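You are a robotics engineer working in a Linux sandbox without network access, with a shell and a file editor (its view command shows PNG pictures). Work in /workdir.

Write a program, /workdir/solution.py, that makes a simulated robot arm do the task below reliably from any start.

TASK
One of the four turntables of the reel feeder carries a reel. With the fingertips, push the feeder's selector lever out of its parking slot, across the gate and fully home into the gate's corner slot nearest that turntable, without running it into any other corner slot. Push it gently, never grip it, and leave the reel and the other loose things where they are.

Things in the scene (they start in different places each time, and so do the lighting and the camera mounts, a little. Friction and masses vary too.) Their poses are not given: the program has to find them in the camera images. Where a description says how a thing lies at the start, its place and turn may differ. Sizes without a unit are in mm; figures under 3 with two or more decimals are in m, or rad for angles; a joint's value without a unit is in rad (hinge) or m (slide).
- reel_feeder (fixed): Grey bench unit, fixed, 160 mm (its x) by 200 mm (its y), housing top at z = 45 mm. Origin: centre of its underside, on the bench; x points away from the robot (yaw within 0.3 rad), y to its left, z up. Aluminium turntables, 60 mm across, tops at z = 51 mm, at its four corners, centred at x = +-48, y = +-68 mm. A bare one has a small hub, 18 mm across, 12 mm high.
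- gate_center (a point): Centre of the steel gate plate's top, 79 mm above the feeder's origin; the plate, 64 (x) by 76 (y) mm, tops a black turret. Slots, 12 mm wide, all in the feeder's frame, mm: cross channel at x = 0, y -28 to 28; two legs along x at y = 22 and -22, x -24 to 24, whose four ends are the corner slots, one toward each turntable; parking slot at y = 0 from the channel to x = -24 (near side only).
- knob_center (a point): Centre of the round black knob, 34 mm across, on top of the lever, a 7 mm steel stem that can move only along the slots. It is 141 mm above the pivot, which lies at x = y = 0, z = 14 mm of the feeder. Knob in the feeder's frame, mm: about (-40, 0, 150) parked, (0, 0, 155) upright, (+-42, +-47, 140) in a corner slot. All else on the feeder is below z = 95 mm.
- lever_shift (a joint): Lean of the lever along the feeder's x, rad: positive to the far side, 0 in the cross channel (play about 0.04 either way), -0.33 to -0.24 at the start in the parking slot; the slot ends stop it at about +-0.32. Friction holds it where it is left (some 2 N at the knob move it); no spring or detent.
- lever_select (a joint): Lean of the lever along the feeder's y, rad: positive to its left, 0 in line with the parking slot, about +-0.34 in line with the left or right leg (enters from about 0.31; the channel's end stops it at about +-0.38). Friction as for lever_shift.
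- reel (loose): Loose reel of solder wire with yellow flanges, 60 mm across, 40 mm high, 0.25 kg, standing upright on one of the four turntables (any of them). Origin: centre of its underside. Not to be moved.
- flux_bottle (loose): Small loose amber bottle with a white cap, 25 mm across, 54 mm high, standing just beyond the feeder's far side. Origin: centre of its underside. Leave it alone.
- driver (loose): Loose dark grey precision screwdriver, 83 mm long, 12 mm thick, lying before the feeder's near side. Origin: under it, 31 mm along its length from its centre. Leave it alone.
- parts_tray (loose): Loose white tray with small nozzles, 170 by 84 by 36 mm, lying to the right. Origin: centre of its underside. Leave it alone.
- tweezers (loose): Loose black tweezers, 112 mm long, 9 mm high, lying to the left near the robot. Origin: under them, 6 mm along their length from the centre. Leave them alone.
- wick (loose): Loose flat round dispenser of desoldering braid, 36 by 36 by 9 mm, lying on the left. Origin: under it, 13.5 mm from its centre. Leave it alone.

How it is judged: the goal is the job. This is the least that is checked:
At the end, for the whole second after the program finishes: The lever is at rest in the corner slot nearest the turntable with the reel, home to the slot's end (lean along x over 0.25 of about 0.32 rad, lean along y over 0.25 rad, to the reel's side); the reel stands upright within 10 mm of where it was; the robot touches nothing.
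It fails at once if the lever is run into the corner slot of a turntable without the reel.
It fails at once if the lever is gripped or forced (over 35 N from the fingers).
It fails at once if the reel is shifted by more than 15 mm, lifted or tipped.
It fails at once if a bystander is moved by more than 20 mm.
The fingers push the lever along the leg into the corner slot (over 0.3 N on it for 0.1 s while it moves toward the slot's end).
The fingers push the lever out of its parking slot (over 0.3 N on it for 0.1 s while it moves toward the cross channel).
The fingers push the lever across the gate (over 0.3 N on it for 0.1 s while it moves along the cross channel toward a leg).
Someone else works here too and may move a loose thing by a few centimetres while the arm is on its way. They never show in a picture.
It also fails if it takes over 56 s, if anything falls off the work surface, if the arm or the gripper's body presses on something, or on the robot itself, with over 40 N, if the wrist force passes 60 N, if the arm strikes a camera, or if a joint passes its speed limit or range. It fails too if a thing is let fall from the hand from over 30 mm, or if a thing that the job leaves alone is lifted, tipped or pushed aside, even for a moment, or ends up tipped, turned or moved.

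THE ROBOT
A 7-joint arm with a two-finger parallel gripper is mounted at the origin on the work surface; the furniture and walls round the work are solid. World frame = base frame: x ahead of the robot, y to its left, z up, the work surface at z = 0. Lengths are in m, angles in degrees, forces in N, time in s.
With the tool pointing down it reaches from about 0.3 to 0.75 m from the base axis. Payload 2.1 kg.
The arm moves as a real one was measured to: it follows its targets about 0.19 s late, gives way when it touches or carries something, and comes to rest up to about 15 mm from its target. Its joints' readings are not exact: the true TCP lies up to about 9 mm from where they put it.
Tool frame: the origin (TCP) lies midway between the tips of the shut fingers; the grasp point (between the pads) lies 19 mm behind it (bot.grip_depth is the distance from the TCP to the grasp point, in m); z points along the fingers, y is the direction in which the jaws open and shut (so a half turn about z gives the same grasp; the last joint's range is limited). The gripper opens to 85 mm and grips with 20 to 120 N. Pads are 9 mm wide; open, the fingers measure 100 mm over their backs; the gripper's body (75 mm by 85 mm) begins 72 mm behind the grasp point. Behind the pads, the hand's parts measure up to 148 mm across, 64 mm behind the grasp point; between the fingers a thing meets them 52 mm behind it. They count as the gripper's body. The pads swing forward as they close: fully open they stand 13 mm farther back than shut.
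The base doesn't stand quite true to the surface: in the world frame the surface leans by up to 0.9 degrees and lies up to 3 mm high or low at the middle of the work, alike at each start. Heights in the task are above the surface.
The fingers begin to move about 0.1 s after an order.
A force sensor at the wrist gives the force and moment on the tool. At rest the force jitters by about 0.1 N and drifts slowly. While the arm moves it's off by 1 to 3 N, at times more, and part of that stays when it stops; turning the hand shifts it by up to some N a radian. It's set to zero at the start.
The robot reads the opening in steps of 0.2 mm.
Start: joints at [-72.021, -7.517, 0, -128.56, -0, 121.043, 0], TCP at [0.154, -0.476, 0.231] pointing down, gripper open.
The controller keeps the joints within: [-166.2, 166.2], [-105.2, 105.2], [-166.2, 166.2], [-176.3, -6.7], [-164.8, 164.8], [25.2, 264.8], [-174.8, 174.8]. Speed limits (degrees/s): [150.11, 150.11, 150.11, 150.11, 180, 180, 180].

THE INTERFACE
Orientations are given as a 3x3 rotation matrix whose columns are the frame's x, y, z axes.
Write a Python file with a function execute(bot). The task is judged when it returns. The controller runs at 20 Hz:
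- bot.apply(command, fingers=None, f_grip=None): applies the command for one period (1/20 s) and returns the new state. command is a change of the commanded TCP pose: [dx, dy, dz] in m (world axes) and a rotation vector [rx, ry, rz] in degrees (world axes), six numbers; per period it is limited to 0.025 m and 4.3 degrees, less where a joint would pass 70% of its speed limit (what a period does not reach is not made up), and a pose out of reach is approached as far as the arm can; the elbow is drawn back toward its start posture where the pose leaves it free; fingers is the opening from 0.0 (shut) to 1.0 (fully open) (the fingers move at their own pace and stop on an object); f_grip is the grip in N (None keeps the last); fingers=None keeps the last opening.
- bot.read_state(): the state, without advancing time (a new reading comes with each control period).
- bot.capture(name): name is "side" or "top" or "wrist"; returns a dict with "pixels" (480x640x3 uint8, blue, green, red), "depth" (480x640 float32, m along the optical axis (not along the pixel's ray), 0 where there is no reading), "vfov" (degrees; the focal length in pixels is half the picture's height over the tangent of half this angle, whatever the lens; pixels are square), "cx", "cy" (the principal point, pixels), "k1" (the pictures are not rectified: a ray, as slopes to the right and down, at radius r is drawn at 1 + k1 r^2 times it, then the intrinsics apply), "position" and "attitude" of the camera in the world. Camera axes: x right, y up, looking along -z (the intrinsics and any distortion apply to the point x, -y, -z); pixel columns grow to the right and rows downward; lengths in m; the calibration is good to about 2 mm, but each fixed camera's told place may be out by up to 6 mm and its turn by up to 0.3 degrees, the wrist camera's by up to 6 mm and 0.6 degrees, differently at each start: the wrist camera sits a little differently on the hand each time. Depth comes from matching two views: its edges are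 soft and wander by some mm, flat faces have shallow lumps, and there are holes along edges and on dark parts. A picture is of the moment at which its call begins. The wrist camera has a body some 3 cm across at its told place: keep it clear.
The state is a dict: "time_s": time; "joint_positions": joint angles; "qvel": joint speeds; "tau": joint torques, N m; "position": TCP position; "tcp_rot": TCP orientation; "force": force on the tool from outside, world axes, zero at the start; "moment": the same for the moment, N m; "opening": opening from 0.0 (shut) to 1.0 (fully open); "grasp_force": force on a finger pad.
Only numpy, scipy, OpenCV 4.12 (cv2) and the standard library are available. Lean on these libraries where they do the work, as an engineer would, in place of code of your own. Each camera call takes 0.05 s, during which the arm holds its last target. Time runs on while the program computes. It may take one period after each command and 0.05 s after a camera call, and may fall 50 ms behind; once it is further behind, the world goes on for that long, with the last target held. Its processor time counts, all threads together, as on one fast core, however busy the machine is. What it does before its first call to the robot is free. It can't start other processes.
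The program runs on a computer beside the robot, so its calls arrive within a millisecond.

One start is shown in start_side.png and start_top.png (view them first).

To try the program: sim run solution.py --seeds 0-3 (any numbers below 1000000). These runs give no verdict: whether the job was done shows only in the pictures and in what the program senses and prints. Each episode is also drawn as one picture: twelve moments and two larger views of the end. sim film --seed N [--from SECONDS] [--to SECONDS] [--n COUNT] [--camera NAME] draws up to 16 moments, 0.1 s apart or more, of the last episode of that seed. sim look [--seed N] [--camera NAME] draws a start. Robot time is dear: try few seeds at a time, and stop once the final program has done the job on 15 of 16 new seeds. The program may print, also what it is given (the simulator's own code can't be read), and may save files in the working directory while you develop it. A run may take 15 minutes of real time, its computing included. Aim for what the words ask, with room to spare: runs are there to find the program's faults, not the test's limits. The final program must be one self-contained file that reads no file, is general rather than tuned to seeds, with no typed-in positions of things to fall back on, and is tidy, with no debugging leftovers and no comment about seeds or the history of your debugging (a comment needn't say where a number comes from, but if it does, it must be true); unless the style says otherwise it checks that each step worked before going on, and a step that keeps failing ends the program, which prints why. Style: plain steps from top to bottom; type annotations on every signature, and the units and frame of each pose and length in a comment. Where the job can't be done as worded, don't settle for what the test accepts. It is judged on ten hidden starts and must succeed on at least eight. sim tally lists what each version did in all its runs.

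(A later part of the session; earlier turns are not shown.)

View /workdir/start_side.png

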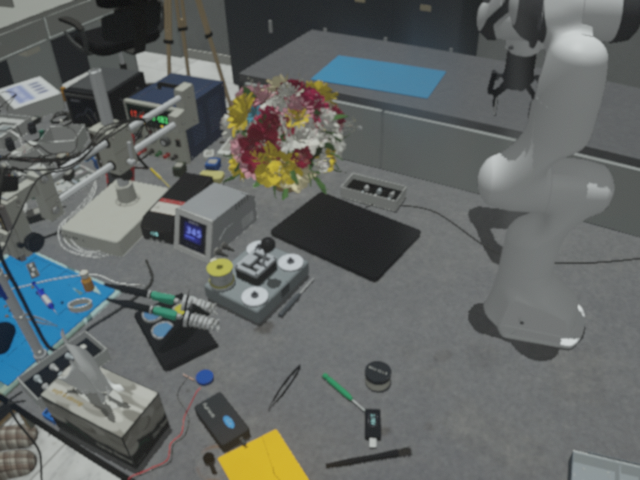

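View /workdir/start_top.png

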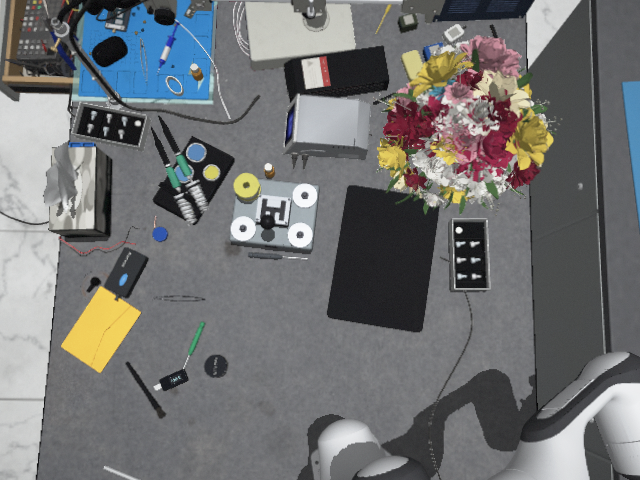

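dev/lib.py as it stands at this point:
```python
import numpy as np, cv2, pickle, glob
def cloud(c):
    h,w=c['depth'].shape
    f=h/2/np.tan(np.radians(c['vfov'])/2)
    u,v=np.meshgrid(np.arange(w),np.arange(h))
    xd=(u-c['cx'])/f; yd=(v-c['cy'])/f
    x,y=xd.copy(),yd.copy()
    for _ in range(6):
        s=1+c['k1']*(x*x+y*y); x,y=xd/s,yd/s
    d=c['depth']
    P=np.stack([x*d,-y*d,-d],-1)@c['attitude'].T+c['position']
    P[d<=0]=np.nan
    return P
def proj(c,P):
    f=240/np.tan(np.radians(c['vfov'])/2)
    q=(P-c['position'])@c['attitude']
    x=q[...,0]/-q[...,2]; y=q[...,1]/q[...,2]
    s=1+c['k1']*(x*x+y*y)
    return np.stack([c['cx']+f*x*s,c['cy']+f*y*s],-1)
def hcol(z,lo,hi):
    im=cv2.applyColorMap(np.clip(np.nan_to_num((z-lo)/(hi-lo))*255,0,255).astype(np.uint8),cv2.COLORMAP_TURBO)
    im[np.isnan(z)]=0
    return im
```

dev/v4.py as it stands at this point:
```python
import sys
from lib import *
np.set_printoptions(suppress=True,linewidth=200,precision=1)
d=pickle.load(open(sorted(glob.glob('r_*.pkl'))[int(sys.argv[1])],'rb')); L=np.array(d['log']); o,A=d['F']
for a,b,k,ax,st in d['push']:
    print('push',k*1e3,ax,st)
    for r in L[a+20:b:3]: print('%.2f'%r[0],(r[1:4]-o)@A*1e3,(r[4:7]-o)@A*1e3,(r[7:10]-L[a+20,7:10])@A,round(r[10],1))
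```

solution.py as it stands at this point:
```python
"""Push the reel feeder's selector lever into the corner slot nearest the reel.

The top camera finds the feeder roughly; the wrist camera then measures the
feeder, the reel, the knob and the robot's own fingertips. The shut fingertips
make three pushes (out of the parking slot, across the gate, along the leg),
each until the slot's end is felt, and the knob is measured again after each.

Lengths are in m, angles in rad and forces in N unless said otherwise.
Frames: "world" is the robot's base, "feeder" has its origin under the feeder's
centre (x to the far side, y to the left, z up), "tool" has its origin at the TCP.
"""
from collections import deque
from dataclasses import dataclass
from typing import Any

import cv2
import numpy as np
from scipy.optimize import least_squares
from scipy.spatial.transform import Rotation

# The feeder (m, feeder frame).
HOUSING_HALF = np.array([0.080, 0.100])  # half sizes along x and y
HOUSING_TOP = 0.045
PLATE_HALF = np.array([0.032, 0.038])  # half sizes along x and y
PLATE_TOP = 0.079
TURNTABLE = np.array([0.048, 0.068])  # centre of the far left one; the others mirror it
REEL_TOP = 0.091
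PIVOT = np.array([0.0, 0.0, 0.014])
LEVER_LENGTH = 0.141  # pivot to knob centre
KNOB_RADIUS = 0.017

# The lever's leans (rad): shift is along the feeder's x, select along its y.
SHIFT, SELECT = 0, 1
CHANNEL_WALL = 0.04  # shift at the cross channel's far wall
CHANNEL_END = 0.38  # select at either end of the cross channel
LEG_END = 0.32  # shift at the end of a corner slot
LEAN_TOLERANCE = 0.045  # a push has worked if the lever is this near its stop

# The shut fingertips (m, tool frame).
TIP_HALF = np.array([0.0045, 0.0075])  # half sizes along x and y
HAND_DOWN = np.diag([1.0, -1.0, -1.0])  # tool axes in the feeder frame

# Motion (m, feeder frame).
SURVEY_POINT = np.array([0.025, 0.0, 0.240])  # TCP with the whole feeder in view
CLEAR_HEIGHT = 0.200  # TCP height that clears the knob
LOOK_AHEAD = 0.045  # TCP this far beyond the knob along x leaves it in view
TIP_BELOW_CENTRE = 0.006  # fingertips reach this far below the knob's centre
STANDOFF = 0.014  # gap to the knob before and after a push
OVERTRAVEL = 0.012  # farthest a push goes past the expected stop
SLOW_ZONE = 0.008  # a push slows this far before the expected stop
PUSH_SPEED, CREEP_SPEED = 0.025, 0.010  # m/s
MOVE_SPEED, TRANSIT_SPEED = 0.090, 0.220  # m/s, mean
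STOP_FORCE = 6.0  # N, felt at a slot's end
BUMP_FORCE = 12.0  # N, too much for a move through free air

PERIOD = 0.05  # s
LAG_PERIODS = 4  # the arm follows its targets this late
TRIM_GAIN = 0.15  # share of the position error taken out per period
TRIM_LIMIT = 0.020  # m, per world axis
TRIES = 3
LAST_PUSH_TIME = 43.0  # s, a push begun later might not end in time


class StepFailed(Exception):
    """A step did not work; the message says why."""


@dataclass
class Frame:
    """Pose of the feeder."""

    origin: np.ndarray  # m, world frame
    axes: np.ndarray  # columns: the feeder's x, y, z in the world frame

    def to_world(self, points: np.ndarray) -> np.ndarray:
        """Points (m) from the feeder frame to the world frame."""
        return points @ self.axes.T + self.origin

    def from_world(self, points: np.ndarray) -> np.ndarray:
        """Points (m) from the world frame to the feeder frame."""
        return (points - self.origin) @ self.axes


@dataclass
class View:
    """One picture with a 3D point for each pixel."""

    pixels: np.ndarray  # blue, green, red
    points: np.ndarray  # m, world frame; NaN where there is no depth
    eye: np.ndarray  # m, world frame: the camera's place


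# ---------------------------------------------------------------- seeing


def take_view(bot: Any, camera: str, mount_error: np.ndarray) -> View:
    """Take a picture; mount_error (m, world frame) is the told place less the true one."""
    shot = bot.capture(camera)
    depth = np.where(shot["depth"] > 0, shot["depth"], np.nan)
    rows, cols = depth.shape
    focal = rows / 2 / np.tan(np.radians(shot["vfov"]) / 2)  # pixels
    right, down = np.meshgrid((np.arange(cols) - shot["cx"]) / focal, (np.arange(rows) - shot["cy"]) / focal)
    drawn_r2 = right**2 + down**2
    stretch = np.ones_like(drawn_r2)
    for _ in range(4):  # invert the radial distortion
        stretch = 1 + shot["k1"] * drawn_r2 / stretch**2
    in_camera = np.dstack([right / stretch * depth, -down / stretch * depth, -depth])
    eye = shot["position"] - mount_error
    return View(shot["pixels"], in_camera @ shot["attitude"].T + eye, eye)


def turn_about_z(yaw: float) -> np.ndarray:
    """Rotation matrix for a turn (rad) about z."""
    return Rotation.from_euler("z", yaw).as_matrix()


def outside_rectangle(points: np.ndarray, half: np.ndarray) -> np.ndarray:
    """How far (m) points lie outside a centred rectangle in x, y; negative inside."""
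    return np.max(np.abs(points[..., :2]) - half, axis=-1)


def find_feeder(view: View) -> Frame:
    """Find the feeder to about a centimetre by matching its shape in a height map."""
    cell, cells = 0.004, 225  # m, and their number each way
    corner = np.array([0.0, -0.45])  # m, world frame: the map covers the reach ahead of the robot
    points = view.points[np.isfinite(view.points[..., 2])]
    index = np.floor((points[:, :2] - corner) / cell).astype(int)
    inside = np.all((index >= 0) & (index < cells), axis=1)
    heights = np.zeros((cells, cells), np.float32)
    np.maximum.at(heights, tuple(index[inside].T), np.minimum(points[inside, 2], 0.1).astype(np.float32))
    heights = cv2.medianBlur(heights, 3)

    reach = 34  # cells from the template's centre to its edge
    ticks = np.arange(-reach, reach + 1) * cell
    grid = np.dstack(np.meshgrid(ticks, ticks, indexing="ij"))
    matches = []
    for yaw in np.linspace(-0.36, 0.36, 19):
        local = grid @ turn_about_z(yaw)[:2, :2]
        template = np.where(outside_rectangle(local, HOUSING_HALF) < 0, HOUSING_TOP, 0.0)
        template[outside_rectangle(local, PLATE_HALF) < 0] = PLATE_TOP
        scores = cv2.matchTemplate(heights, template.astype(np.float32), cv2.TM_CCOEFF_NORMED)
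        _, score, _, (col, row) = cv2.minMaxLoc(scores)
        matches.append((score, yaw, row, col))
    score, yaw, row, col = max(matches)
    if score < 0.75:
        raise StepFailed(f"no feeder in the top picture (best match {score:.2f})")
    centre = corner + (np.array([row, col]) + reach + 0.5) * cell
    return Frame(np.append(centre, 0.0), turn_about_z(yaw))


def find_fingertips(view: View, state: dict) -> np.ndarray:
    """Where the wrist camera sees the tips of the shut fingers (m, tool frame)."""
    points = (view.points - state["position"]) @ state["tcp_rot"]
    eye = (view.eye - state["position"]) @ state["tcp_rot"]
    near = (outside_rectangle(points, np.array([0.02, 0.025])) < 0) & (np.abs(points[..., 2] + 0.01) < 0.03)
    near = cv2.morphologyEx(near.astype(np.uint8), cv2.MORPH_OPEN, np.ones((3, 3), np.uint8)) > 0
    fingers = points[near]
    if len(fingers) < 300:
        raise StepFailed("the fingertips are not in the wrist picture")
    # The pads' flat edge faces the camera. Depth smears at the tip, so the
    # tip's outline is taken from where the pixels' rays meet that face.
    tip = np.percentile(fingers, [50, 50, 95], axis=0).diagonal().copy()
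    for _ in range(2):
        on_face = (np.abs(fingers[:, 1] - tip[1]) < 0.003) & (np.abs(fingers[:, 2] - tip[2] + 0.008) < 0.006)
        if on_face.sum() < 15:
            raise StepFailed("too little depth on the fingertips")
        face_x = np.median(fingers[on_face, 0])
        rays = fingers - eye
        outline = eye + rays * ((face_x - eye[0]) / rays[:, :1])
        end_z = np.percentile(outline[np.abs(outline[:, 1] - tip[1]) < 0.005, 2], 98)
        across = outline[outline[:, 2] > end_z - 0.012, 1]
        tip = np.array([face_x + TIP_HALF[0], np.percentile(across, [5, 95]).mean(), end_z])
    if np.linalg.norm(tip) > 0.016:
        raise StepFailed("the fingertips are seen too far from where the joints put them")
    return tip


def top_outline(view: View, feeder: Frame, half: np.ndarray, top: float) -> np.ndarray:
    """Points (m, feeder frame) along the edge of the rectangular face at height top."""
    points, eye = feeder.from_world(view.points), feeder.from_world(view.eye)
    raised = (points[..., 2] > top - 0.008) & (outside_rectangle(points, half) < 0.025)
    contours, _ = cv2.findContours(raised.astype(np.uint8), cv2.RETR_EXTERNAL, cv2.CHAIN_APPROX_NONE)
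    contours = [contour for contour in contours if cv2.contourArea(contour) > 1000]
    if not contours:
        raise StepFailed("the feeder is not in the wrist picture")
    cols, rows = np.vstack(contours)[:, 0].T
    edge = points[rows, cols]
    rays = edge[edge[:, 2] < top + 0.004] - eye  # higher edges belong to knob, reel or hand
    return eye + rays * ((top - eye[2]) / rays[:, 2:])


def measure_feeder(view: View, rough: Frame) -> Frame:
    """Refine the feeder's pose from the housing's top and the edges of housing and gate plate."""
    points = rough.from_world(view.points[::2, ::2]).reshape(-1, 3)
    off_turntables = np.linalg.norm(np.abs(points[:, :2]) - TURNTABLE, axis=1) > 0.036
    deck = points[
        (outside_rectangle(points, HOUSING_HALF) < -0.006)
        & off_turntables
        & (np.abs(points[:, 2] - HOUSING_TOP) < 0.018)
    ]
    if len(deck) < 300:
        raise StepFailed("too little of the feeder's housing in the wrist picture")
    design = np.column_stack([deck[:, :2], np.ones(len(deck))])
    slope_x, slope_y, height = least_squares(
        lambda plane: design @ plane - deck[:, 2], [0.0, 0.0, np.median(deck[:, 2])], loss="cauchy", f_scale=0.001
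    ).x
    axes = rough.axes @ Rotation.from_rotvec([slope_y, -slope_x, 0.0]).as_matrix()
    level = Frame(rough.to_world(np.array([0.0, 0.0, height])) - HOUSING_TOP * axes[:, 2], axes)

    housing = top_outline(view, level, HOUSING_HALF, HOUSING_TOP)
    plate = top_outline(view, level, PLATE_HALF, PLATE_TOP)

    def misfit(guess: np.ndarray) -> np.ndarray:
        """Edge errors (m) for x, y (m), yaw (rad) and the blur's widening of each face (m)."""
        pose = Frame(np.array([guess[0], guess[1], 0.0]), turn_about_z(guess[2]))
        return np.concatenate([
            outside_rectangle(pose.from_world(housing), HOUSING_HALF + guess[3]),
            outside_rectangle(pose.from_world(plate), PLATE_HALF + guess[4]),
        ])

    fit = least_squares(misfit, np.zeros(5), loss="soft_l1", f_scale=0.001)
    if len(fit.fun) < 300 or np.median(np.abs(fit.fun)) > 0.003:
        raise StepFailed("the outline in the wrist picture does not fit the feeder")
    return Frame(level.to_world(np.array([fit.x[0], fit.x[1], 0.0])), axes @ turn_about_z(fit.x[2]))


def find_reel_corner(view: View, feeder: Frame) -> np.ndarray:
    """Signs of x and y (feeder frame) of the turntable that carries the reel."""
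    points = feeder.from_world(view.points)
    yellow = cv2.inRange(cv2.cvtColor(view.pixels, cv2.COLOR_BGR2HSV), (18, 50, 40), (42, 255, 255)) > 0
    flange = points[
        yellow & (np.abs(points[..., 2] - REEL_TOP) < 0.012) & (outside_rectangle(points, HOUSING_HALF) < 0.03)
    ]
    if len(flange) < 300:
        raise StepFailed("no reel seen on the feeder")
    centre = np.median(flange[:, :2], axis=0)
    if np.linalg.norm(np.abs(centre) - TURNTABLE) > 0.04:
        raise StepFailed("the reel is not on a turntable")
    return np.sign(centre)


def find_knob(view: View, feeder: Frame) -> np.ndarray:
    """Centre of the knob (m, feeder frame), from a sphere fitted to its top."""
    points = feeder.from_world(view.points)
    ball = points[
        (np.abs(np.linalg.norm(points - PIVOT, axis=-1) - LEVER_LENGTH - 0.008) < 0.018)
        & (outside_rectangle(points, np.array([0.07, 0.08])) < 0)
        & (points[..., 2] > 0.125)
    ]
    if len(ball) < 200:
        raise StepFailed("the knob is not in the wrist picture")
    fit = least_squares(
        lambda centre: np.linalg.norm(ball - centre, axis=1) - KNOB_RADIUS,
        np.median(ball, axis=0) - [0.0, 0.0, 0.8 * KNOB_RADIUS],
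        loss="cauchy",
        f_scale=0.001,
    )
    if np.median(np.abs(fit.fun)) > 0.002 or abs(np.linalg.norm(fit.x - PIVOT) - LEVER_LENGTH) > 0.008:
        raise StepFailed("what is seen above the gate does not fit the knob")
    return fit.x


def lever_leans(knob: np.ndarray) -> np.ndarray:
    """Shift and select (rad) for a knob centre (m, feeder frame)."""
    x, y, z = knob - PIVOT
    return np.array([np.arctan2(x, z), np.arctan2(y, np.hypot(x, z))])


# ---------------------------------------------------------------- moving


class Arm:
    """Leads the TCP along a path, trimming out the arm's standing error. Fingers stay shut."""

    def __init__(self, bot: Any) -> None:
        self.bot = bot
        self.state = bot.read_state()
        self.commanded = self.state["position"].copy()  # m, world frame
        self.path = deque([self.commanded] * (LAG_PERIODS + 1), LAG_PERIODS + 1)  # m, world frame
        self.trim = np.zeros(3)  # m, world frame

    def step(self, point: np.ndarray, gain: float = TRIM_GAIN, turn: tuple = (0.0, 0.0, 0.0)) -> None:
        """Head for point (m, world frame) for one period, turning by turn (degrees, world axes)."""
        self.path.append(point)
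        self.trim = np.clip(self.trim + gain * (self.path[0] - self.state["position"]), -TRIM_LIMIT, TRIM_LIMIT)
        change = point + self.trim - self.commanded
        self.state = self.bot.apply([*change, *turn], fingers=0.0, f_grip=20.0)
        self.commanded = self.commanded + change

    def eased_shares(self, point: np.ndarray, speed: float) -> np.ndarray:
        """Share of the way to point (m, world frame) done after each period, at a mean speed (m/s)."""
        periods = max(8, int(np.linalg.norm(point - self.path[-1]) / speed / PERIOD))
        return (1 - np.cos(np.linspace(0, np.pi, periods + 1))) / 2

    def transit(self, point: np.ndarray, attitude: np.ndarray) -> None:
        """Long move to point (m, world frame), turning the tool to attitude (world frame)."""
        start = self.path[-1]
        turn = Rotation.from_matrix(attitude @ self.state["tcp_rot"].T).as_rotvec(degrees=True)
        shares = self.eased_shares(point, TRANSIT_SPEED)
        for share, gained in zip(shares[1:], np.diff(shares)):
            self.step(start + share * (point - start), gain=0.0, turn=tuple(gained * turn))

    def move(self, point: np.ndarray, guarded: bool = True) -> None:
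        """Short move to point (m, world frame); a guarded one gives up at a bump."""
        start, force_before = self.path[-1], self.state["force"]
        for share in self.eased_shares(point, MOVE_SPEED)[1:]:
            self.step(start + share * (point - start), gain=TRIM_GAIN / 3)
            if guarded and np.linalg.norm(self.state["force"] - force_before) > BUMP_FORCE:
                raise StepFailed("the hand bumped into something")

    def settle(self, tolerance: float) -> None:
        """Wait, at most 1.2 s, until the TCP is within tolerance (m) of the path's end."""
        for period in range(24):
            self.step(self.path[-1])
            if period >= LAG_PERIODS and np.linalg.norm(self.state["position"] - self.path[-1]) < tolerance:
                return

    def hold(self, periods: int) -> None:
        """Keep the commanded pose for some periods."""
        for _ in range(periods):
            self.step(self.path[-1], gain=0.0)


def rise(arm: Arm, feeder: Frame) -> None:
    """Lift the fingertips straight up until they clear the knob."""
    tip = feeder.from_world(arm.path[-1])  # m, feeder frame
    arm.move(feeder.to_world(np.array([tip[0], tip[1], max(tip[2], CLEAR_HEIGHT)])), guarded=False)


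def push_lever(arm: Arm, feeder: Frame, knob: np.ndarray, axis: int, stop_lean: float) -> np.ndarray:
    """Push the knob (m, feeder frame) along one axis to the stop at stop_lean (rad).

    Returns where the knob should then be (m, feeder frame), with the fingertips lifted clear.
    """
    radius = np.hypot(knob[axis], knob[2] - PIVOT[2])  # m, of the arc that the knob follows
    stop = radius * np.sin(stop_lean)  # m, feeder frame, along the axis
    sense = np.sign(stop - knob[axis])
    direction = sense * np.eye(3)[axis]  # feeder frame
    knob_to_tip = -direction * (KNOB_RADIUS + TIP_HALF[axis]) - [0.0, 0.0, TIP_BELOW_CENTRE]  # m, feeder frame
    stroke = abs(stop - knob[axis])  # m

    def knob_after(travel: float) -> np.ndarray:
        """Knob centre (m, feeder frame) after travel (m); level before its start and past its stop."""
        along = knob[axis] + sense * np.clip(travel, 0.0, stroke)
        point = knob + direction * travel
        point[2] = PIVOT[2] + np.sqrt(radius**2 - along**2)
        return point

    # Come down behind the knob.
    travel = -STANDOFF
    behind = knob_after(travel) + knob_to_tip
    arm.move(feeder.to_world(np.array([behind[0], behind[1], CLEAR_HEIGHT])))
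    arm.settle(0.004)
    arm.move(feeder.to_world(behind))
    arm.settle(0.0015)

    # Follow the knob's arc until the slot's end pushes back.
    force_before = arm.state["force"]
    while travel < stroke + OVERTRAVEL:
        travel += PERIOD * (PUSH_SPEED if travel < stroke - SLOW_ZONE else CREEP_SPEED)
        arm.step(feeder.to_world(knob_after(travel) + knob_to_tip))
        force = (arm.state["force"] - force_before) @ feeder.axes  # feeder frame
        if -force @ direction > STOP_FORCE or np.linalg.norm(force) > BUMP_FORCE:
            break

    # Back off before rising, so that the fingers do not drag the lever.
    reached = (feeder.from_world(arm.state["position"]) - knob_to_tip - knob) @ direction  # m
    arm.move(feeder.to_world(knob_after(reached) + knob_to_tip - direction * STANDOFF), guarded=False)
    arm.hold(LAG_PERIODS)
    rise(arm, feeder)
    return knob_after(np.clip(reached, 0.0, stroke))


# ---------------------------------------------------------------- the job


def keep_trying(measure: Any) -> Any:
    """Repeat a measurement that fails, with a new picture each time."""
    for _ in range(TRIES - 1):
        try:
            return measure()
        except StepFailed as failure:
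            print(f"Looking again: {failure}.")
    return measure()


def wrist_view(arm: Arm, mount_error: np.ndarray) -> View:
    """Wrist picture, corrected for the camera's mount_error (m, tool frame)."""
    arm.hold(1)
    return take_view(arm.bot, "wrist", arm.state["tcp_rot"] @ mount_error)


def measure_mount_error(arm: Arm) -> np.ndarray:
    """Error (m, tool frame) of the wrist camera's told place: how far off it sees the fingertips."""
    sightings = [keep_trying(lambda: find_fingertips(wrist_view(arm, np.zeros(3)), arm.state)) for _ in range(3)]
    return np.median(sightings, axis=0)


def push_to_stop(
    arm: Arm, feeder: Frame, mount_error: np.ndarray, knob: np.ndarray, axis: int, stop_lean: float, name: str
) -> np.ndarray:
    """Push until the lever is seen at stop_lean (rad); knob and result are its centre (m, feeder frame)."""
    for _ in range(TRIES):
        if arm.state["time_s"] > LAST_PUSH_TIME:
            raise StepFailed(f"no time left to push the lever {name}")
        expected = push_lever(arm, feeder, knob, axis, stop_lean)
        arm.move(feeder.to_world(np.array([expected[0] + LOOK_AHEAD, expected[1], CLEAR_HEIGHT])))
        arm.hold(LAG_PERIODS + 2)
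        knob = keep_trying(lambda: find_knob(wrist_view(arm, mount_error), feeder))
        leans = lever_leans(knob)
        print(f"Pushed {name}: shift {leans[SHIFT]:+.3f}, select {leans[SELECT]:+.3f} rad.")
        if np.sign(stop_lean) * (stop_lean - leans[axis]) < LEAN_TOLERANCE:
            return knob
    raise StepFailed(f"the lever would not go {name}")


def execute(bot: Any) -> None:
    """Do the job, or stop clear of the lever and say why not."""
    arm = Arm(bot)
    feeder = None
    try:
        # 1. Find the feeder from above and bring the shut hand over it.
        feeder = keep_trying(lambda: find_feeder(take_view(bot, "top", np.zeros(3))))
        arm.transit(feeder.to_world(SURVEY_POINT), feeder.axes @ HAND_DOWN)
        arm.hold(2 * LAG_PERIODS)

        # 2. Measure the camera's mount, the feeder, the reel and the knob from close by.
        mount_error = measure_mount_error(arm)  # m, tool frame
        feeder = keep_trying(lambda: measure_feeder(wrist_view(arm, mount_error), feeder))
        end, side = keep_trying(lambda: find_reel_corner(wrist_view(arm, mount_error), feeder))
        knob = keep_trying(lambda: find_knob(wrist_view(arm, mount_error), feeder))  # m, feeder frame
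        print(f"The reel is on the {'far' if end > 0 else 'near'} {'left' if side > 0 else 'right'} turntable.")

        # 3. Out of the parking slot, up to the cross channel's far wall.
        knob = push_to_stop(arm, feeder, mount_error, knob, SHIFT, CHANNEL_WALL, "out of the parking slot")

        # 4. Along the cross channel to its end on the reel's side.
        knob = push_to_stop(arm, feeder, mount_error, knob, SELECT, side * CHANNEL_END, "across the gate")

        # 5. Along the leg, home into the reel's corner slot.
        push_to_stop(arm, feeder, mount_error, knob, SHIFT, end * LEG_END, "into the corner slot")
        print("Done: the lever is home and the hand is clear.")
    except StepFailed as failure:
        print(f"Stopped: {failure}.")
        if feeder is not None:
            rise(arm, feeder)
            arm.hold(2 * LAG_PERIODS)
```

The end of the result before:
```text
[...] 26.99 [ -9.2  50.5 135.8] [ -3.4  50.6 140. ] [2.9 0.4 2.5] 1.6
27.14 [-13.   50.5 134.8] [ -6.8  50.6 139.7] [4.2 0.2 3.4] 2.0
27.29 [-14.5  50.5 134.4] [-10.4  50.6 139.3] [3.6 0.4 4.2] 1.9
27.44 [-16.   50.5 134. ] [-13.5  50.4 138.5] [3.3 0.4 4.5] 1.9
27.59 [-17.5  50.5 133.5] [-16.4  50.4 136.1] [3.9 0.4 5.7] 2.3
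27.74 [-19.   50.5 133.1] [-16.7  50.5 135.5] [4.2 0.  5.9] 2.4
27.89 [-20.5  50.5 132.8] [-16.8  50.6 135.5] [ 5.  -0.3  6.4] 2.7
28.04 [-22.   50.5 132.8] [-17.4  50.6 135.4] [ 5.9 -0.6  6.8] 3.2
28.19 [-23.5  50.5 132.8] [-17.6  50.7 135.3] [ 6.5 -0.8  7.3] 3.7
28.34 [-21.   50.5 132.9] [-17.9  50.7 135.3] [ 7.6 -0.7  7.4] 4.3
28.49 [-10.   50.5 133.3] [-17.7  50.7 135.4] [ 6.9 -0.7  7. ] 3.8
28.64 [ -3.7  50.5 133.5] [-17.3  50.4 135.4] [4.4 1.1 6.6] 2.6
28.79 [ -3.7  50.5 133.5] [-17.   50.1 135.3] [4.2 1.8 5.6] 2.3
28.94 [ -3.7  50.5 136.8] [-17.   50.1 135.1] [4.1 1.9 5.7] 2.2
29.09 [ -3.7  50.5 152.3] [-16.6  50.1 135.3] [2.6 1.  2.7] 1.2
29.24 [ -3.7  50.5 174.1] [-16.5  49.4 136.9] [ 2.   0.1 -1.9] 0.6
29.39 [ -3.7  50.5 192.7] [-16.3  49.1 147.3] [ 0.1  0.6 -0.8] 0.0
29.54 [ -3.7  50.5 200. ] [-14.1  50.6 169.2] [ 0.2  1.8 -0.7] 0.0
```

```bash
cd /workdir/dev; cat > id.py <<'E'
from lib import *
from scipy.optimize import least_squares
Ls=[pickle.load(open(f,'rb'))['log'] for f in sorted(glob.glob('h_*.pkl'))]
def sim(u,x0,p,fb=None):
    d,wn,z,fr=p; x=x0;v=0;out=[]; dt=.005; t=np.arange(len(u))*.05
    for k in range(len(u)):
        for j in range(10):
            tt=k*.05+j*dt-d; uu=np.interp(tt,t,u)
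            a=wn*wn*(uu-x-fr*np.tanh(v/.01))-2*z*wn*v
            v+=a*dt/(1+dt*wn*wn*fr/.01/np.cosh(min(abs(v)/.01,20))**2); x+=v*dt
        out.append(x)
    return np.array(out)
L=Ls[0][80:]
for ax in range(3):
    r=least_squares(lambda p:sim(L[:,1+ax]+p[4],L[0,4+ax],p[:4])-L[:,4+ax],[.05,12,.9,.003,0],x_scale=[.02,3,.2,.001,.001],diff_step=1e-3)
    print(ax,r.x.round(4),r.fun.std())
E
python3 id.py
```

```text
0 [-5.0000e-02  5.1073e+00  5.7290e-01  8.6000e-03 -3.0000e-04] 0.002787060935615128
1 [ 8.00000e-02  1.46278e+01  1.66580e+00  2.10000e-03 -1.10000e-03] 0.0018956079661812497
2 [ 1.86400e-01  1.04566e+01  4.72700e-01 -7.00000e-04 -2.60000e-03] 0.0011280751611282623
```

```bash
cd /workdir; python3 - <<'E'
s=open('solution.py').read()
def rep(a,b):
    global s
    assert s.count(a)==1,a
    s=s.replace(a,b)
rep('''TIP_BELOW_CENTRE = 0.006  # fingertips reach this far below the knob's centre
STANDOFF = 0.014 ''','''TIP_BELOW_CENTRE = 0.007  # fingertips reach this far below the knob's centre at mid push
STANDOFF = 0.018 ''')
rep('''MOVE_SPEED, TRANSIT_SPEED = 0.090, 0.220  # m/s, mean
STOP_FORCE = 6.0  # N, felt at a slot's end
BUMP_FORCE = 12.0  # N, too much for a move through free air
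''','''DESCENT_SPEED, MOVE_SPEED, TRANSIT_SPEED = 0.050, 0.090, 0.220  # m/s, mean
STOP_FORCE = 5.0  # N, felt at a slot's end
BUMP_FORCE = 12.0  # N, too much anywhere
''')
rep('''TRIM_GAIN = 0.15  # share of the position error taken out per period
''','''ERROR_GAIN = 0.7  # share of the position error added to the target at once
TRIM_GAIN = 0.12  # share of the position error added to the trim per period
''')
rep('''TRIM_LIMIT = 0.020  # m, per world axis
''','''TRIM_LIMIT = 0.020  # m, per world axis
STEP_LIMIT = 0.020  # m per period, within what the controller accepts
''')
a=s.index('    def step(self'); b=s.index('    def eased_shares')
s=s[:a]+'''    def command(self, target: np.ndarray, turn: np.ndarray) -> None:
        """Command target (m, world frame) for one period, turning by turn (degrees, world axes)."""
        change = target - self.commanded
        change *= STEP_LIMIT / max(STEP_LIMIT, np.linalg.norm(change))
        self.state = self.bot.apply([*change, *turn], fingers=0.0, f_grip=20.0)
        self.commanded = self.commanded + change

    def step(self, point: np.ndarray) -> None:
        """Extend the path to point (m, world frame) and correct for the error along it."""
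        self.path.append(point)
        error = self.path[0] - self.state["position"]
        self.trim = np.clip(self.trim + TRIM_GAIN * error, -TRIM_LIMIT, TRIM_LIMIT)
        self.command(point + self.trim + ERROR_GAIN * error, np.zeros(3))

    def restart_path(self) -> None:
        """Start a new path where the TCP is, dropping the trim built up against a contact."""
        self.path.extend([self.state["position"]] * self.path.maxlen)
        self.trim = np.zeros(3)

'''+s[b:]
rep('''            self.step(start + share * (point - start), gain=0.0, turn=tuple(gained * turn))
''','''            self.command(start + share * (point - start), gained * turn)
        self.hold(2 * LAG_PERIODS)
        self.path.extend([point] * self.path.maxlen)
''')
rep('''    def move(self, point: np.ndarray, guarded''','''    def move(self, point: np.ndarray, speed: float = MOVE_SPEED, guarded''')
rep('''to point (m, world frame); a guarded''','''to point (m, world frame) at a mean speed (m/s); a guarded''')
rep('''self.eased_shares(point, MOVE_SPEED)[1:]:
            self.step(start + share * (point - start), gain=TRIM_GAIN / 3)''','''self.eased_shares(point, speed)[1:]:
            self.step(start + share * (point - start))''')
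rep("self.step(self.path[-1], gain=0.0)","self.command(self.commanded, np.zeros(3))")
rep('''        arm.transit(feeder.to_world(SURVEY_POINT), feeder.axes @ HAND_DOWN)
        arm.hold(2 * LAG_PERIODS)
''','''        arm.transit(feeder.to_world(SURVEY_POINT), feeder.axes @ HAND_DOWN)
''')
a=s.index('    knob_to_tip = -dir'); b=s.index('# ---------------------------------------------------------------- the job')
s=s[:a]+'''    stroke = abs(stop - knob[axis])  # m

    def knob_after(travel: float) -> np.ndarray:
        """Knob centre (m, feeder frame) after travel (m); level before its start and past its stop."""
        along = knob[axis] + sense * np.clip(travel, 0.0, stroke)
        point = knob + direction * travel
        point[2] = PIVOT[2] + np.sqrt(radius**2 - along**2)
        return point

    def tip_after(travel: float) -> np.ndarray:
        """TCP (m, world frame) behind the knob after travel (m), rising as the knob's back turns upward."""
        roll = (np.clip(travel, 0.0, stroke) - stroke / 2) * KNOB_RADIUS / radius  # m
        behind = knob_after(travel) - direction * (KNOB_RADIUS + TIP_HALF[axis])
        return feeder.to_world(behind + [0.0, 0.0, roll - TIP_BELOW_CENTRE])

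    # Come down behind the knob.
    travel = -STANDOFF  # m
    start = feeder.from_world(tip_after(travel))  # m, feeder frame
    arm.move(feeder.to_world(np.array([start[0], start[1], CLEAR_HEIGHT])))
    arm.settle(0.004)
    arm.move(tip_after(travel), DESCENT_SPEED)
    arm.settle(0.002)

    # Follow the knob's arc until the slot's end pushes back.
    force_before = arm.state["force"]
    while travel < stroke + OVERTRAVEL:
        near_stop = travel > stroke - SLOW_ZONE
        travel += PERIOD * (CREEP_SPEED if near_stop else PUSH_SPEED)
        arm.step(tip_after(travel))
        force = (arm.state["force"] - force_before) @ feeder.axes  # N, feeder frame
        if (near_stop and -force @ direction > STOP_FORCE) or np.linalg.norm(force) > BUMP_FORCE:
            break

    # Back off before rising, so that the fingers do not drag the lever.
    reached = (feeder.from_world(arm.state["position"]) - start) @ direction - STANDOFF  # m
    arm.restart_path()
    arm.move(arm.state["position"] - feeder.axes @ direction * STANDOFF, guarded=False)
    arm.settle(STANDOFF / 2)
    rise(arm, feeder)
    return knob_after(np.clip(reached, 0.0, stroke))


'''+s[b:]
open('solution.py','w').write(s)
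E
cat solution.py dev/wrap.txt > dev/logged.py; sim run dev/logged.py --seeds 1; cd dev; python3 v4.py -1
```

```text
seed 1: ran (35.07 s, 0.37 s of it while the program computed)
  peaks (forces smoothed over 0.04 s; joint_speed as a share of its limit): {'wrist_N': 7.49, 'joint_speed': 0.29}
  printed:
       mount [ 2.6  4.  -4.5]
    The reel is on the far left turntable.
       t 4.8-13.4 knob [-37.7  -1.8 149.6] exp [  3.6  -1.8 154.7] peakF [5.5 1.6 6.7]
    Pushed out of the parking slot: shift +0.043, select -0.018 rad.
       t 14.9-22.8 knob [  6.1  -2.6 154.4] exp [  6.1  52.1 144.4] peakF [2.5 5.8 3.4]
    Pushed across the gate: shift +0.053, select +0.366 rad.
       t 23.9-32.4 knob [  7.   50.2 144.9] exp [ 40.   50.2 138.9] peakF [5.4 2.4 4.6]
    Pushed into the corner slot: shift +0.324, select +0.346 rad.
    Done: the lever is home and the hand is clear.
seed 1 drawn, picture: /workdir/pics/film_8_1.png
1 run
push [-37.7  -1.8 149.6] 0 0.04
5.80 [-75.4  -1.5 200.8] [-67.1  -1.3 206.5] [0. 0. 0.] 0.0
5.95 [-77.2  -1.8 200. ] [-78.7  -3.8 200.6] [-1.   0.1 -0.5] 0.0
6.10 [-77.2  -1.8 200. ] [-82.7  -3.5 198.4] [-0.3  0.2  0.1] 0.0
6.25 [-77.2  -1.8 200. ] [-81.9  -2.4 199. ] [0.1 0.4 0.4] 0.0
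6.40 [-77.2  -1.8 200. ] [-81.4  -2.3 199.3] [0.  0.2 0.3] 0.0
6.55 [-77.2  -1.8 200. ] [-81.   -2.5 199.5] [0.1 0.1 0.2] 0.0
6.70 [-77.2  -1.8 197.7] [-80.7  -2.1 199.7] [-0.3 -0.3  0.3] 0.0
6.85 [-77.2  -1.8 191.2] [-80.   -1.5 200. ] [0.  0.2 0.1] 0.0
7.00 [-77.2  -1.8 181.5] [-78.1  -1.  197.9] [-0.2 -0.   0.8] 0.0
7.15 [-77.2  -1.8 170. ] [-76.7  -0.8 187.5] [0.2 1.3 0.9] 0.0
7.30 [-77.2  -1.8 158.5] [-77.8  -0.7 171.2] [-0.5 -1.1 -0.5] 0.0
7.45 [-77.2  -1.8 148.8] [-78.6  -0.6 157.6] [ 0.4 -0.2  0.6] 0.0
7.60 [-77.2  -1.8 142.3] [-77.7  -0.5 149.4] [ 0.1 -0.  -0. ] 0.0
7.75 [-77.2  -1.8 140. ] [-76.8  -0.6 143.3] [-0.4 -0.8  0.9] 0.0
7.90 [-77.2  -1.8 140. ] [-77.2  -1.  138.7] [-0.1 -0.1  0.1] 0.0
8.05 [-77.2  -1.8 140. ] [-77.4  -1.2 137.8] [0.2 0.1 0.4] 0.0
8.20 [-77.2  -1.8 140. ] [-77.4  -1.1 137.8] [ 0.3 -0.   0.2] 0.0
8.35 [-77.2  -1.8 140. ] [-77.3  -1.3 137.8] [ 0.  -0.2  0.3] 0.0
8.50 [-77.2  -1.8 140. ] [-77.3  -1.5 137.8] [ 0.3 -0.2  0.3] 0.0
8.65 [-77.2  -1.8 140. ] [-77.3  -1.6 137.8] [ 0.1 -0.1  0.2] 0.0
8.80 [-77.2  -1.8 140. ] [-77.3  -1.5 137.9] [-0.1 -0.1  0.1] 0.0
8.95 [-77.2  -1.8 140. ] [-77.3  -1.6 137.9] [ 0.1 -0.1  0.3] 0.0
9.10 [-73.4  -1.8 140. ] [-77.1  -1.7 138.2] [-0.1 -0.1  0.1] 0.0
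9.25 [-69.7  -1.8 140. ] [-75.2  -1.8 139.6] [ 0.5 -0.   0.4] 0.0
9.40 [-65.9  -1.8 140. ] [-71.9  -2.  142.2] [-0.2  0.1 -0.2] 0.0
9.55 [-62.2  -1.8 140. ] [-68.2  -2.  143.6] [0.2 0.2 0.6] 0.0
9.70 [-58.4  -1.8 140.3] [-64.8  -2.  142.1] [ 0.1 -0.3  0.7] 0.0
9.85 [-54.7  -1.8 141.7] [-60.2  -1.8 142.6] [-2.4 -0.5  2.8] 1.3
10.00 [-50.9  -1.8 143. ] [-55.8  -2.  143.8] [-2.5 -0.2  3.9] 1.8
10.15 [-47.2  -1.8 144.2] [-51.3  -2.  145.1] [-2.7 -0.6  4.9] 1.8
10.30 [-43.4  -1.8 145.3] [-47.2  -2.1 146.2] [-2.2 -1.2  4.6] 1.7
10.45 [-39.7  -1.8 146.3] [-43.3  -2.1 147.1] [-2.5 -0.5  5.2] 1.7
10.60 [-35.9  -1.8 147.2] [-39.4  -2.2 147.9] [-1.9 -1.   4.6] 1.7
10.75 [-32.2  -1.8 148. ] [-35.7  -2.2 148.1] [-1.9 -0.4  3.4] 1.4
10.90 [-28.4  -1.8 148.7] [-32.2  -1.8 147.3] [-1.8 -0.4  3.5] 1.2
11.05 [-24.7  -1.8 149.3] [-28.5  -1.7 147.4] [-2.2 -0.4  2.8] 1.0
11.20 [-22.4  -1.8 149.6] [-24.8  -1.9 147.9] [-1.5 -0.4  2.2] 0.9
11.35 [-20.9  -1.8 149.7] [-21.7  -1.9 148.2] [-1.2 -0.4  1.6] 0.9
11.50 [-19.4  -1.8 149.9] [-19.9  -1.9 148.3] [-1.5 -0.8  1.3] 0.8
11.65 [-17.9  -1.8 150.1] [-19.1  -1.9 148.4] [-1.5 -0.9  1. ] 0.8
11.80 [-16.4  -1.8 150.2] [-18.7  -2.  148.5] [-2.1 -0.8  0.9] 1.0
11.95 [-14.9  -1.8 150.2] [-18.5  -2.  148.6] [-3.  -1.   0.9] 1.4
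12.10 [-13.4  -1.8 150.2] [-18.2  -2.  148.6] [-3.6 -0.8  0.5] 1.9
12.25 [-11.9  -1.8 150.2] [-17.9  -2.  148.7] [-5.  -0.7  1. ] 2.6
12.40 [-23.5  -2.  148.7] [-18.5  -2.  148.3] [-2.8 -1.3  4.8] 1.9
12.55 [-33.3  -2.  148.7] [-20.8  -1.5 147.1] [ 0.7 -0.1  1. ] 0.0
12.70 [-35.9  -2.  148.7] [-27.3  -0.8 144.4] [-0.1 -0.   1.2] 0.0
12.85 [-35.9  -2.  148.7] [-35.2  -1.2 145.3] [0.1 0.1 0. ] 0.0
13.00 [-35.9  -2.  152.8] [-37.7  -2.  149.4] [-0.4 -0.7  0.8] 0.0
13.15 [-35.9  -2.  170.7] [-36.7  -2.1 152.3] [-0.   0.3  0.2] 0.0
13.30 [-35.9  -2.  191.1] [-35.3  -1.8 159.6] [ 0.7  0.5 -0.6] 0.0
13.45 [-35.9  -2.  200. ] [-34.9  -1.7 181.2] [-0.9 -1.3  0.1] 0.0
push [  6.1  -2.6 154.4] 1 0.38
15.86 [  6.1 -45.1 200. ] [  0.9 -45.5 203.3] [0. 0. 0.] 0.0
16.01 [  6.1 -45.1 200. ] [  1.9 -44.6 201.4] [ 0.3 -0.9 -0. ] 0.0
16.16 [  6.1 -45.1 199.7] [  2.2 -44.6 200. ] [ 0.3 -0.4 -0.2] 0.0
16.31 [  6.1 -45.1 195.6] [  2.4 -44.6 199.9] [ 0.3 -0.2  0.2] 0.0
16.46 [  6.1 -45.1 187.2] [  3.4 -44.6 198.5] [ 0.1 -0.2  0.1] 0.0
16.61 [  6.1 -45.1 176. ] [  5.9 -44.8 192.2] [ 0.6 -0.7  0.3] 0.0
16.76 [  6.1 -45.1 164.2] [  7.2 -44.9 179. ] [ 0.3 -0.1  0.5] 0.0
16.91 [  6.1 -45.1 153.7] [  6.2 -45.1 163.4] [ 0.8 -0.8 -0.5] 0.0
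17.06 [  6.1 -45.1 146.6] [  5.5 -45.2 152.2] [-0.  -0.4 -0.5] 0.0
17.21 [  6.1 -45.1 144.1] [  6.1 -45.3 146.5] [ 0.3  0.2 -0.6] 0.0
17.36 [  6.1 -45.1 144.1] [  6.6 -45.3 143.8] [ 0.5 -0.7 -0.4] 0.0
17.51 [  6.1 -43.8 144.1] [  6.5 -45.3 142.9] [ 0.5 -0.3 -0.4] 0.0
17.66 [  6.1 -40.1 144.1] [  6.5 -45.1 142.9] [ 0.2 -0.5 -0.3] 0.0
17.81 [  6.1 -36.3 144.1] [  6.5 -42.7 142.9] [ 0.4 -0.5 -0.1] 0.0
17.96 [  6.1 -32.6 144.1] [  6.5 -38.2 142.9] [ 0.6 -0.1 -0.5] 0.0
18.11 [  6.1 -28.8 144.1] [  6.5 -33.8 142.9] [ 0.8 -0.1 -0. ] 0.0
18.26 [  6.1 -25.1 144.3] [  6.5 -30.1 142.9] [ 0.8 -0.3  0.2] 0.0
18.41 [  6.1 -21.3 144.8] [  6.5 -26.2 142.9] [ 0.7 -1.2 -0.1] 0.2
18.56 [  6.1 -17.6 145.1] [  6.4 -23.8 143. ] [ 0.3 -2.2  0.8] 1.0
18.71 [  6.1 -13.8 145.3] [  6.4 -21.2 143.2] [ 0.5 -2.8  0.5] 0.8
18.86 [  6.1 -10.1 145.4] [  6.4 -15.4 143.6] [ 0.8 -1.8  0.9] 0.9
19.01 [  6.1  -6.3 145.4] [  6.3  -9.4 143.9] [ 1.3 -1.5 -0.2] 0.7
19.16 [  6.1  -2.6 145.3] [  6.3  -6.4 144. ] [ 1.1 -1.9 -0.6] 0.7
19.31 [  6.1   1.2 145.1] [  6.3  -4.2 144. ] [ 2.  -2.3 -0.7] 0.7
19.46 [  6.1   4.9 144.8] [  6.1   0.  144.1] [ 1.8 -2.2 -0.7] 0.7
19.61 [  6.1   8.7 144.4] [  5.7   5.3 144.1] [ 1.1 -1.7 -0.9] 0.7
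19.76 [  6.1  12.4 143.9] [  5.4   9.  144.1] [ 1.5 -1.9 -0.9] 0.7
19.91 [  6.1  16.2 143.3] [  5.2  11.5 144.1] [ 1.3 -1.9 -1.2] 0.7
20.06 [  6.1  19.9 142.6] [  4.9  15.2 144.1] [ 0.5 -1.4 -0.9] 0.7
20.21 [  6.1  21.4 142.2] [  4.5  19.7 144.1] [ 1.1 -1.1 -1.1] 0.7
20.36 [  6.1  22.9 141.9] [  4.2  22.3 144.1] [ 0.8 -1.4 -1.3] 0.7
20.51 [  6.1  24.4 141.5] [  4.3  22.9 143.9] [ 1.2 -1.5 -0.5] 0.6
20.66 [  6.1  25.9 141.1] [  4.3  23.8 143.7] [ 0.6 -1.9 -0.1] 0.6
20.81 [  6.1  27.4 140.7] [  4.4  26.  143.1] [ 0.3 -1.6  0.4] 0.5
20.96 [  6.1  28.9 140.7] [  4.6  27.4 142.7] [-0.1 -2.3  1.1] 1.1
21.11 [  6.1  30.4 140.7] [  4.7  27.5 142.7] [-0.2 -2.8  1.6] 1.2
21.26 [  6.1  31.9 140.7] [  4.8  28.  142.6] [-0.6 -3.7  2.2] 1.7
21.41 [  6.1  33.4 140.7] [  4.9  28.4 142.5] [-1.1 -5.   2.7] 2.3
21.56 [  4.9  28.  142.5] [  4.9  28.8 142.5] [-1.7 -6.2  3.5] 2.9
21.71 [  4.9  19.7 142.5] [  5.   26.9 142.3] [ 0.2 -0.2  0.5] 0.0
21.86 [  4.9  11.4 142.5] [  5.   22.9 141.9] [0.2 0.  0.6] 0.0
22.01 [  4.9  10.7 142.5] [  5.3  15.2 141.5] [ 0.5 -0.  -0.6] 0.0
22.16 [  4.9  10.7 142.5] [  5.8   7.8 141.4] [ 0.7 -0.7 -0.2] 0.0
22.31 [  4.9  10.7 150.9] [  5.9   7.2 141.4] [ 0.6 -0.5 -0.2] 0.0
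22.46 [  4.9  10.7 171.2] [  6.6   9.  143.9] [ 0.9 -0.7 -0.8] 0.0
22.61 [  4.9  10.7 191.6] [  7.   10.  158.2] [ 1.  -0.6 -0.6] 0.0
22.76 [  4.9  10.7 200. ] [  6.9   9.9 186.7] [ 0.3 -0.5  1.5] 0.0
push [  7.   50.2 144.9] 0 0.32
24.91 [-32.5  50.2 200. ] [-38.9  49.2 201.2] [0. 0. 0.] 0.0
25.06 [-32.5  50.2 200. ] [-39.4  49.1 201.6] [0.7 0.3 0.4] 0.0
25.21 [-32.5  50.2 200. ] [-38.3  49.3 201.9] [0.8 0.  0.7] 0.0
25.36 [-32.5  50.2 200. ] [-37.7  49.4 201.8] [0.7 0.2 0.4] 0.0
25.51 [-32.5  50.2 200. ] [-37.1  49.5 200.9] [1.  0.3 0.2] 0.0
25.66 [-32.5  50.2 200. ] [-36.7  49.6 199.8] [0.6 0.1 0.4] 0.0
25.81 [-32.5  50.2 200. ] [-36.4  49.7 199.5] [0.6 0.4 0.5] 0.0
25.96 [-32.5  50.2 197.7] [-35.2  49.9 200.1] [0.7 0.2 0.7] 0.0
26.11 [-32.5  50.2 191.3] [-34.4  50.  199.2] [0.8 0.1 0.7] 0.0
26.26 [-32.5  50.2 181.5] [-32.7  50.4 195. ] [ 1.1 -0.2  0.6] 0.0
26.41 [-32.5  50.2 169.9] [-30.4  50.8 185.7] [0.  0.1 0.5] 0.0
26.56 [-32.5  50.2 157.9] [-30.5  50.8 171.4] [-0.   0.  -0.5] 0.0
26.71 [-32.5  50.2 147.4] [-32.1  50.4 157.2] [-0.4  0.1  0.7] 0.0
26.86 [-32.5  50.2 139.7] [-32.5  50.3 147.1] [0.3 0.4 0.5] 0.0
27.01 [-32.5  50.2 135.9] [-31.9  50.4 140.2] [0.8 0.3 0.9] 0.0
27.16 [-32.5  50.2 135.7] [-31.8  50.4 135.1] [1.1 0.1 0.3] 0.0
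27.31 [-32.5  50.2 135.7] [-32.1  50.4 133.5] [ 0.6 -0.1  0.3] 0.0
27.46 [-32.5  50.2 135.7] [-32.   50.3 133.5] [0.5 0.1 0.4] 0.0
27.61 [-32.5  50.2 135.7] [-32.   50.3 133.5] [0.9 0.1 0.5] 0.0
27.76 [-32.5  50.2 135.7] [-32.   50.3 133.5] [0.5 0.  0.5] 0.0
27.91 [-32.5  50.2 135.7] [-32.   50.3 133.5] [0.6 0.2 0.4] 0.0
28.06 [-32.5  50.2 135.7] [-32.   50.3 133.5] [0.8 0.2 0.5] 0.0
28.21 [-32.5  50.2 135.7] [-32.   50.3 133.6] [0.9 0.2 0.6] 0.0
28.36 [-30.   50.2 135.7] [-31.8  50.3 133.9] [0.9 0.  0.4] 0.0
28.51 [-26.3  50.2 135.7] [-31.5  50.1 134.3] [ 1.  -0.1  0.7] 0.0
28.66 [-22.5  50.2 135.7] [-29.5  49.9 135.9] [ 0.7 -0.   0.4] 0.0
28.81 [-18.8  50.2 135.7] [-25.2  49.9 139.1] [1.1 0.2 0.9] 0.0
28.96 [-15.   50.2 135.7] [-20.9  50.  139.4] [ 0.6 -0.1  1. ] 0.0
29.11 [-11.3  50.2 135.9] [-17.5  50.2 136.9] [-1.8  0.4  3.9] 1.8
29.26 [ -7.5  50.2 136. ] [-13.7  50.1 137.2] [-2.4  0.   2.6] 1.6
29.41 [ -3.8  50.2 136.1] [ -9.9  50.1 137.2] [-1.7  0.   2.9] 1.4
29.56 [ -0.   50.2 136. ] [ -5.7  50.  137.2] [-1.5 -0.9  2.9] 1.7
29.71 [  3.7  50.2 135.8] [ -1.6  49.8 137.1] [-1.4 -1.   3.3] 1.4
29.86 [  7.5  50.2 135.5] [  2.4  49.6 136.9] [-2.1 -1.3  3.9] 1.9
30.01 [ 11.2  50.2 135.1] [  6.3  49.3 136.6] [-2.6 -1.5  3.9] 2.2
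30.16 [ 13.5  50.2 134.8] [ 10.2  49.  136.1] [-2.7 -2.   3.6] 1.6
30.31 [ 15.   50.2 134.5] [ 13.5  49.1 135.5] [-1.1 -1.4  1.9] 0.9
30.46 [ 16.5  50.2 134.3] [ 15.5  49.4 134.9] [-2.9 -2.1  4. ] 2.1
30.61 [ 18.   50.2 134. ] [ 15.9  49.4 134.8] [-0.9 -0.6  1.9] 0.7
30.76 [ 19.5  50.2 133.7] [ 18.   49.8 134.1] [-3.8 -1.9  5.3] 2.6
30.91 [ 21.   50.2 133.7] [ 18.3  49.9 134. ] [-3.6 -2.2  4.5] 2.5
31.06 [ 22.5  50.2 133.7] [ 18.5  49.9 134. ] [-4.8 -2.3  4.8] 2.9
31.21 [ 12.9  49.9 134. ] [ 18.3  49.6 134. ] [-2.7 -0.3  5. ] 2.2
31.36 [  3.1  49.9 134. ] [ 15.9  49.2 133.4] [0.9 0.2 1.6] 0.0
31.51 [  0.5  49.9 134. ] [  9.3  48.5 129.6] [0.6 0.3 0.5] 0.0
31.66 [  0.5  49.9 134. ] [  1.5  48.6 129.4] [ 0.8 -0.6 -0.4] 0.0
31.81 [  0.5  49.9 137.3] [ -0.8  49.5 133.9] [0.  0.1 0.4] 0.0
31.96 [  0.5  49.9 152.7] [  0.4  49.7 137.6] [0.4 0.4 0.2] 0.0
32.11 [  0.5  49.9 174.4] [  1.7  49.9 143.8] [ 0.6  0.3 -0.8] 0.0
32.26 [  0.5  49.9 192.8] [  1.   49.7 163. ] [-1.   0.6 -0.3] 0.0
32.41 [  0.5  49.9 200. ] [  1.4  49.6 193.2] [1.  1.  0.8] 0.0
```

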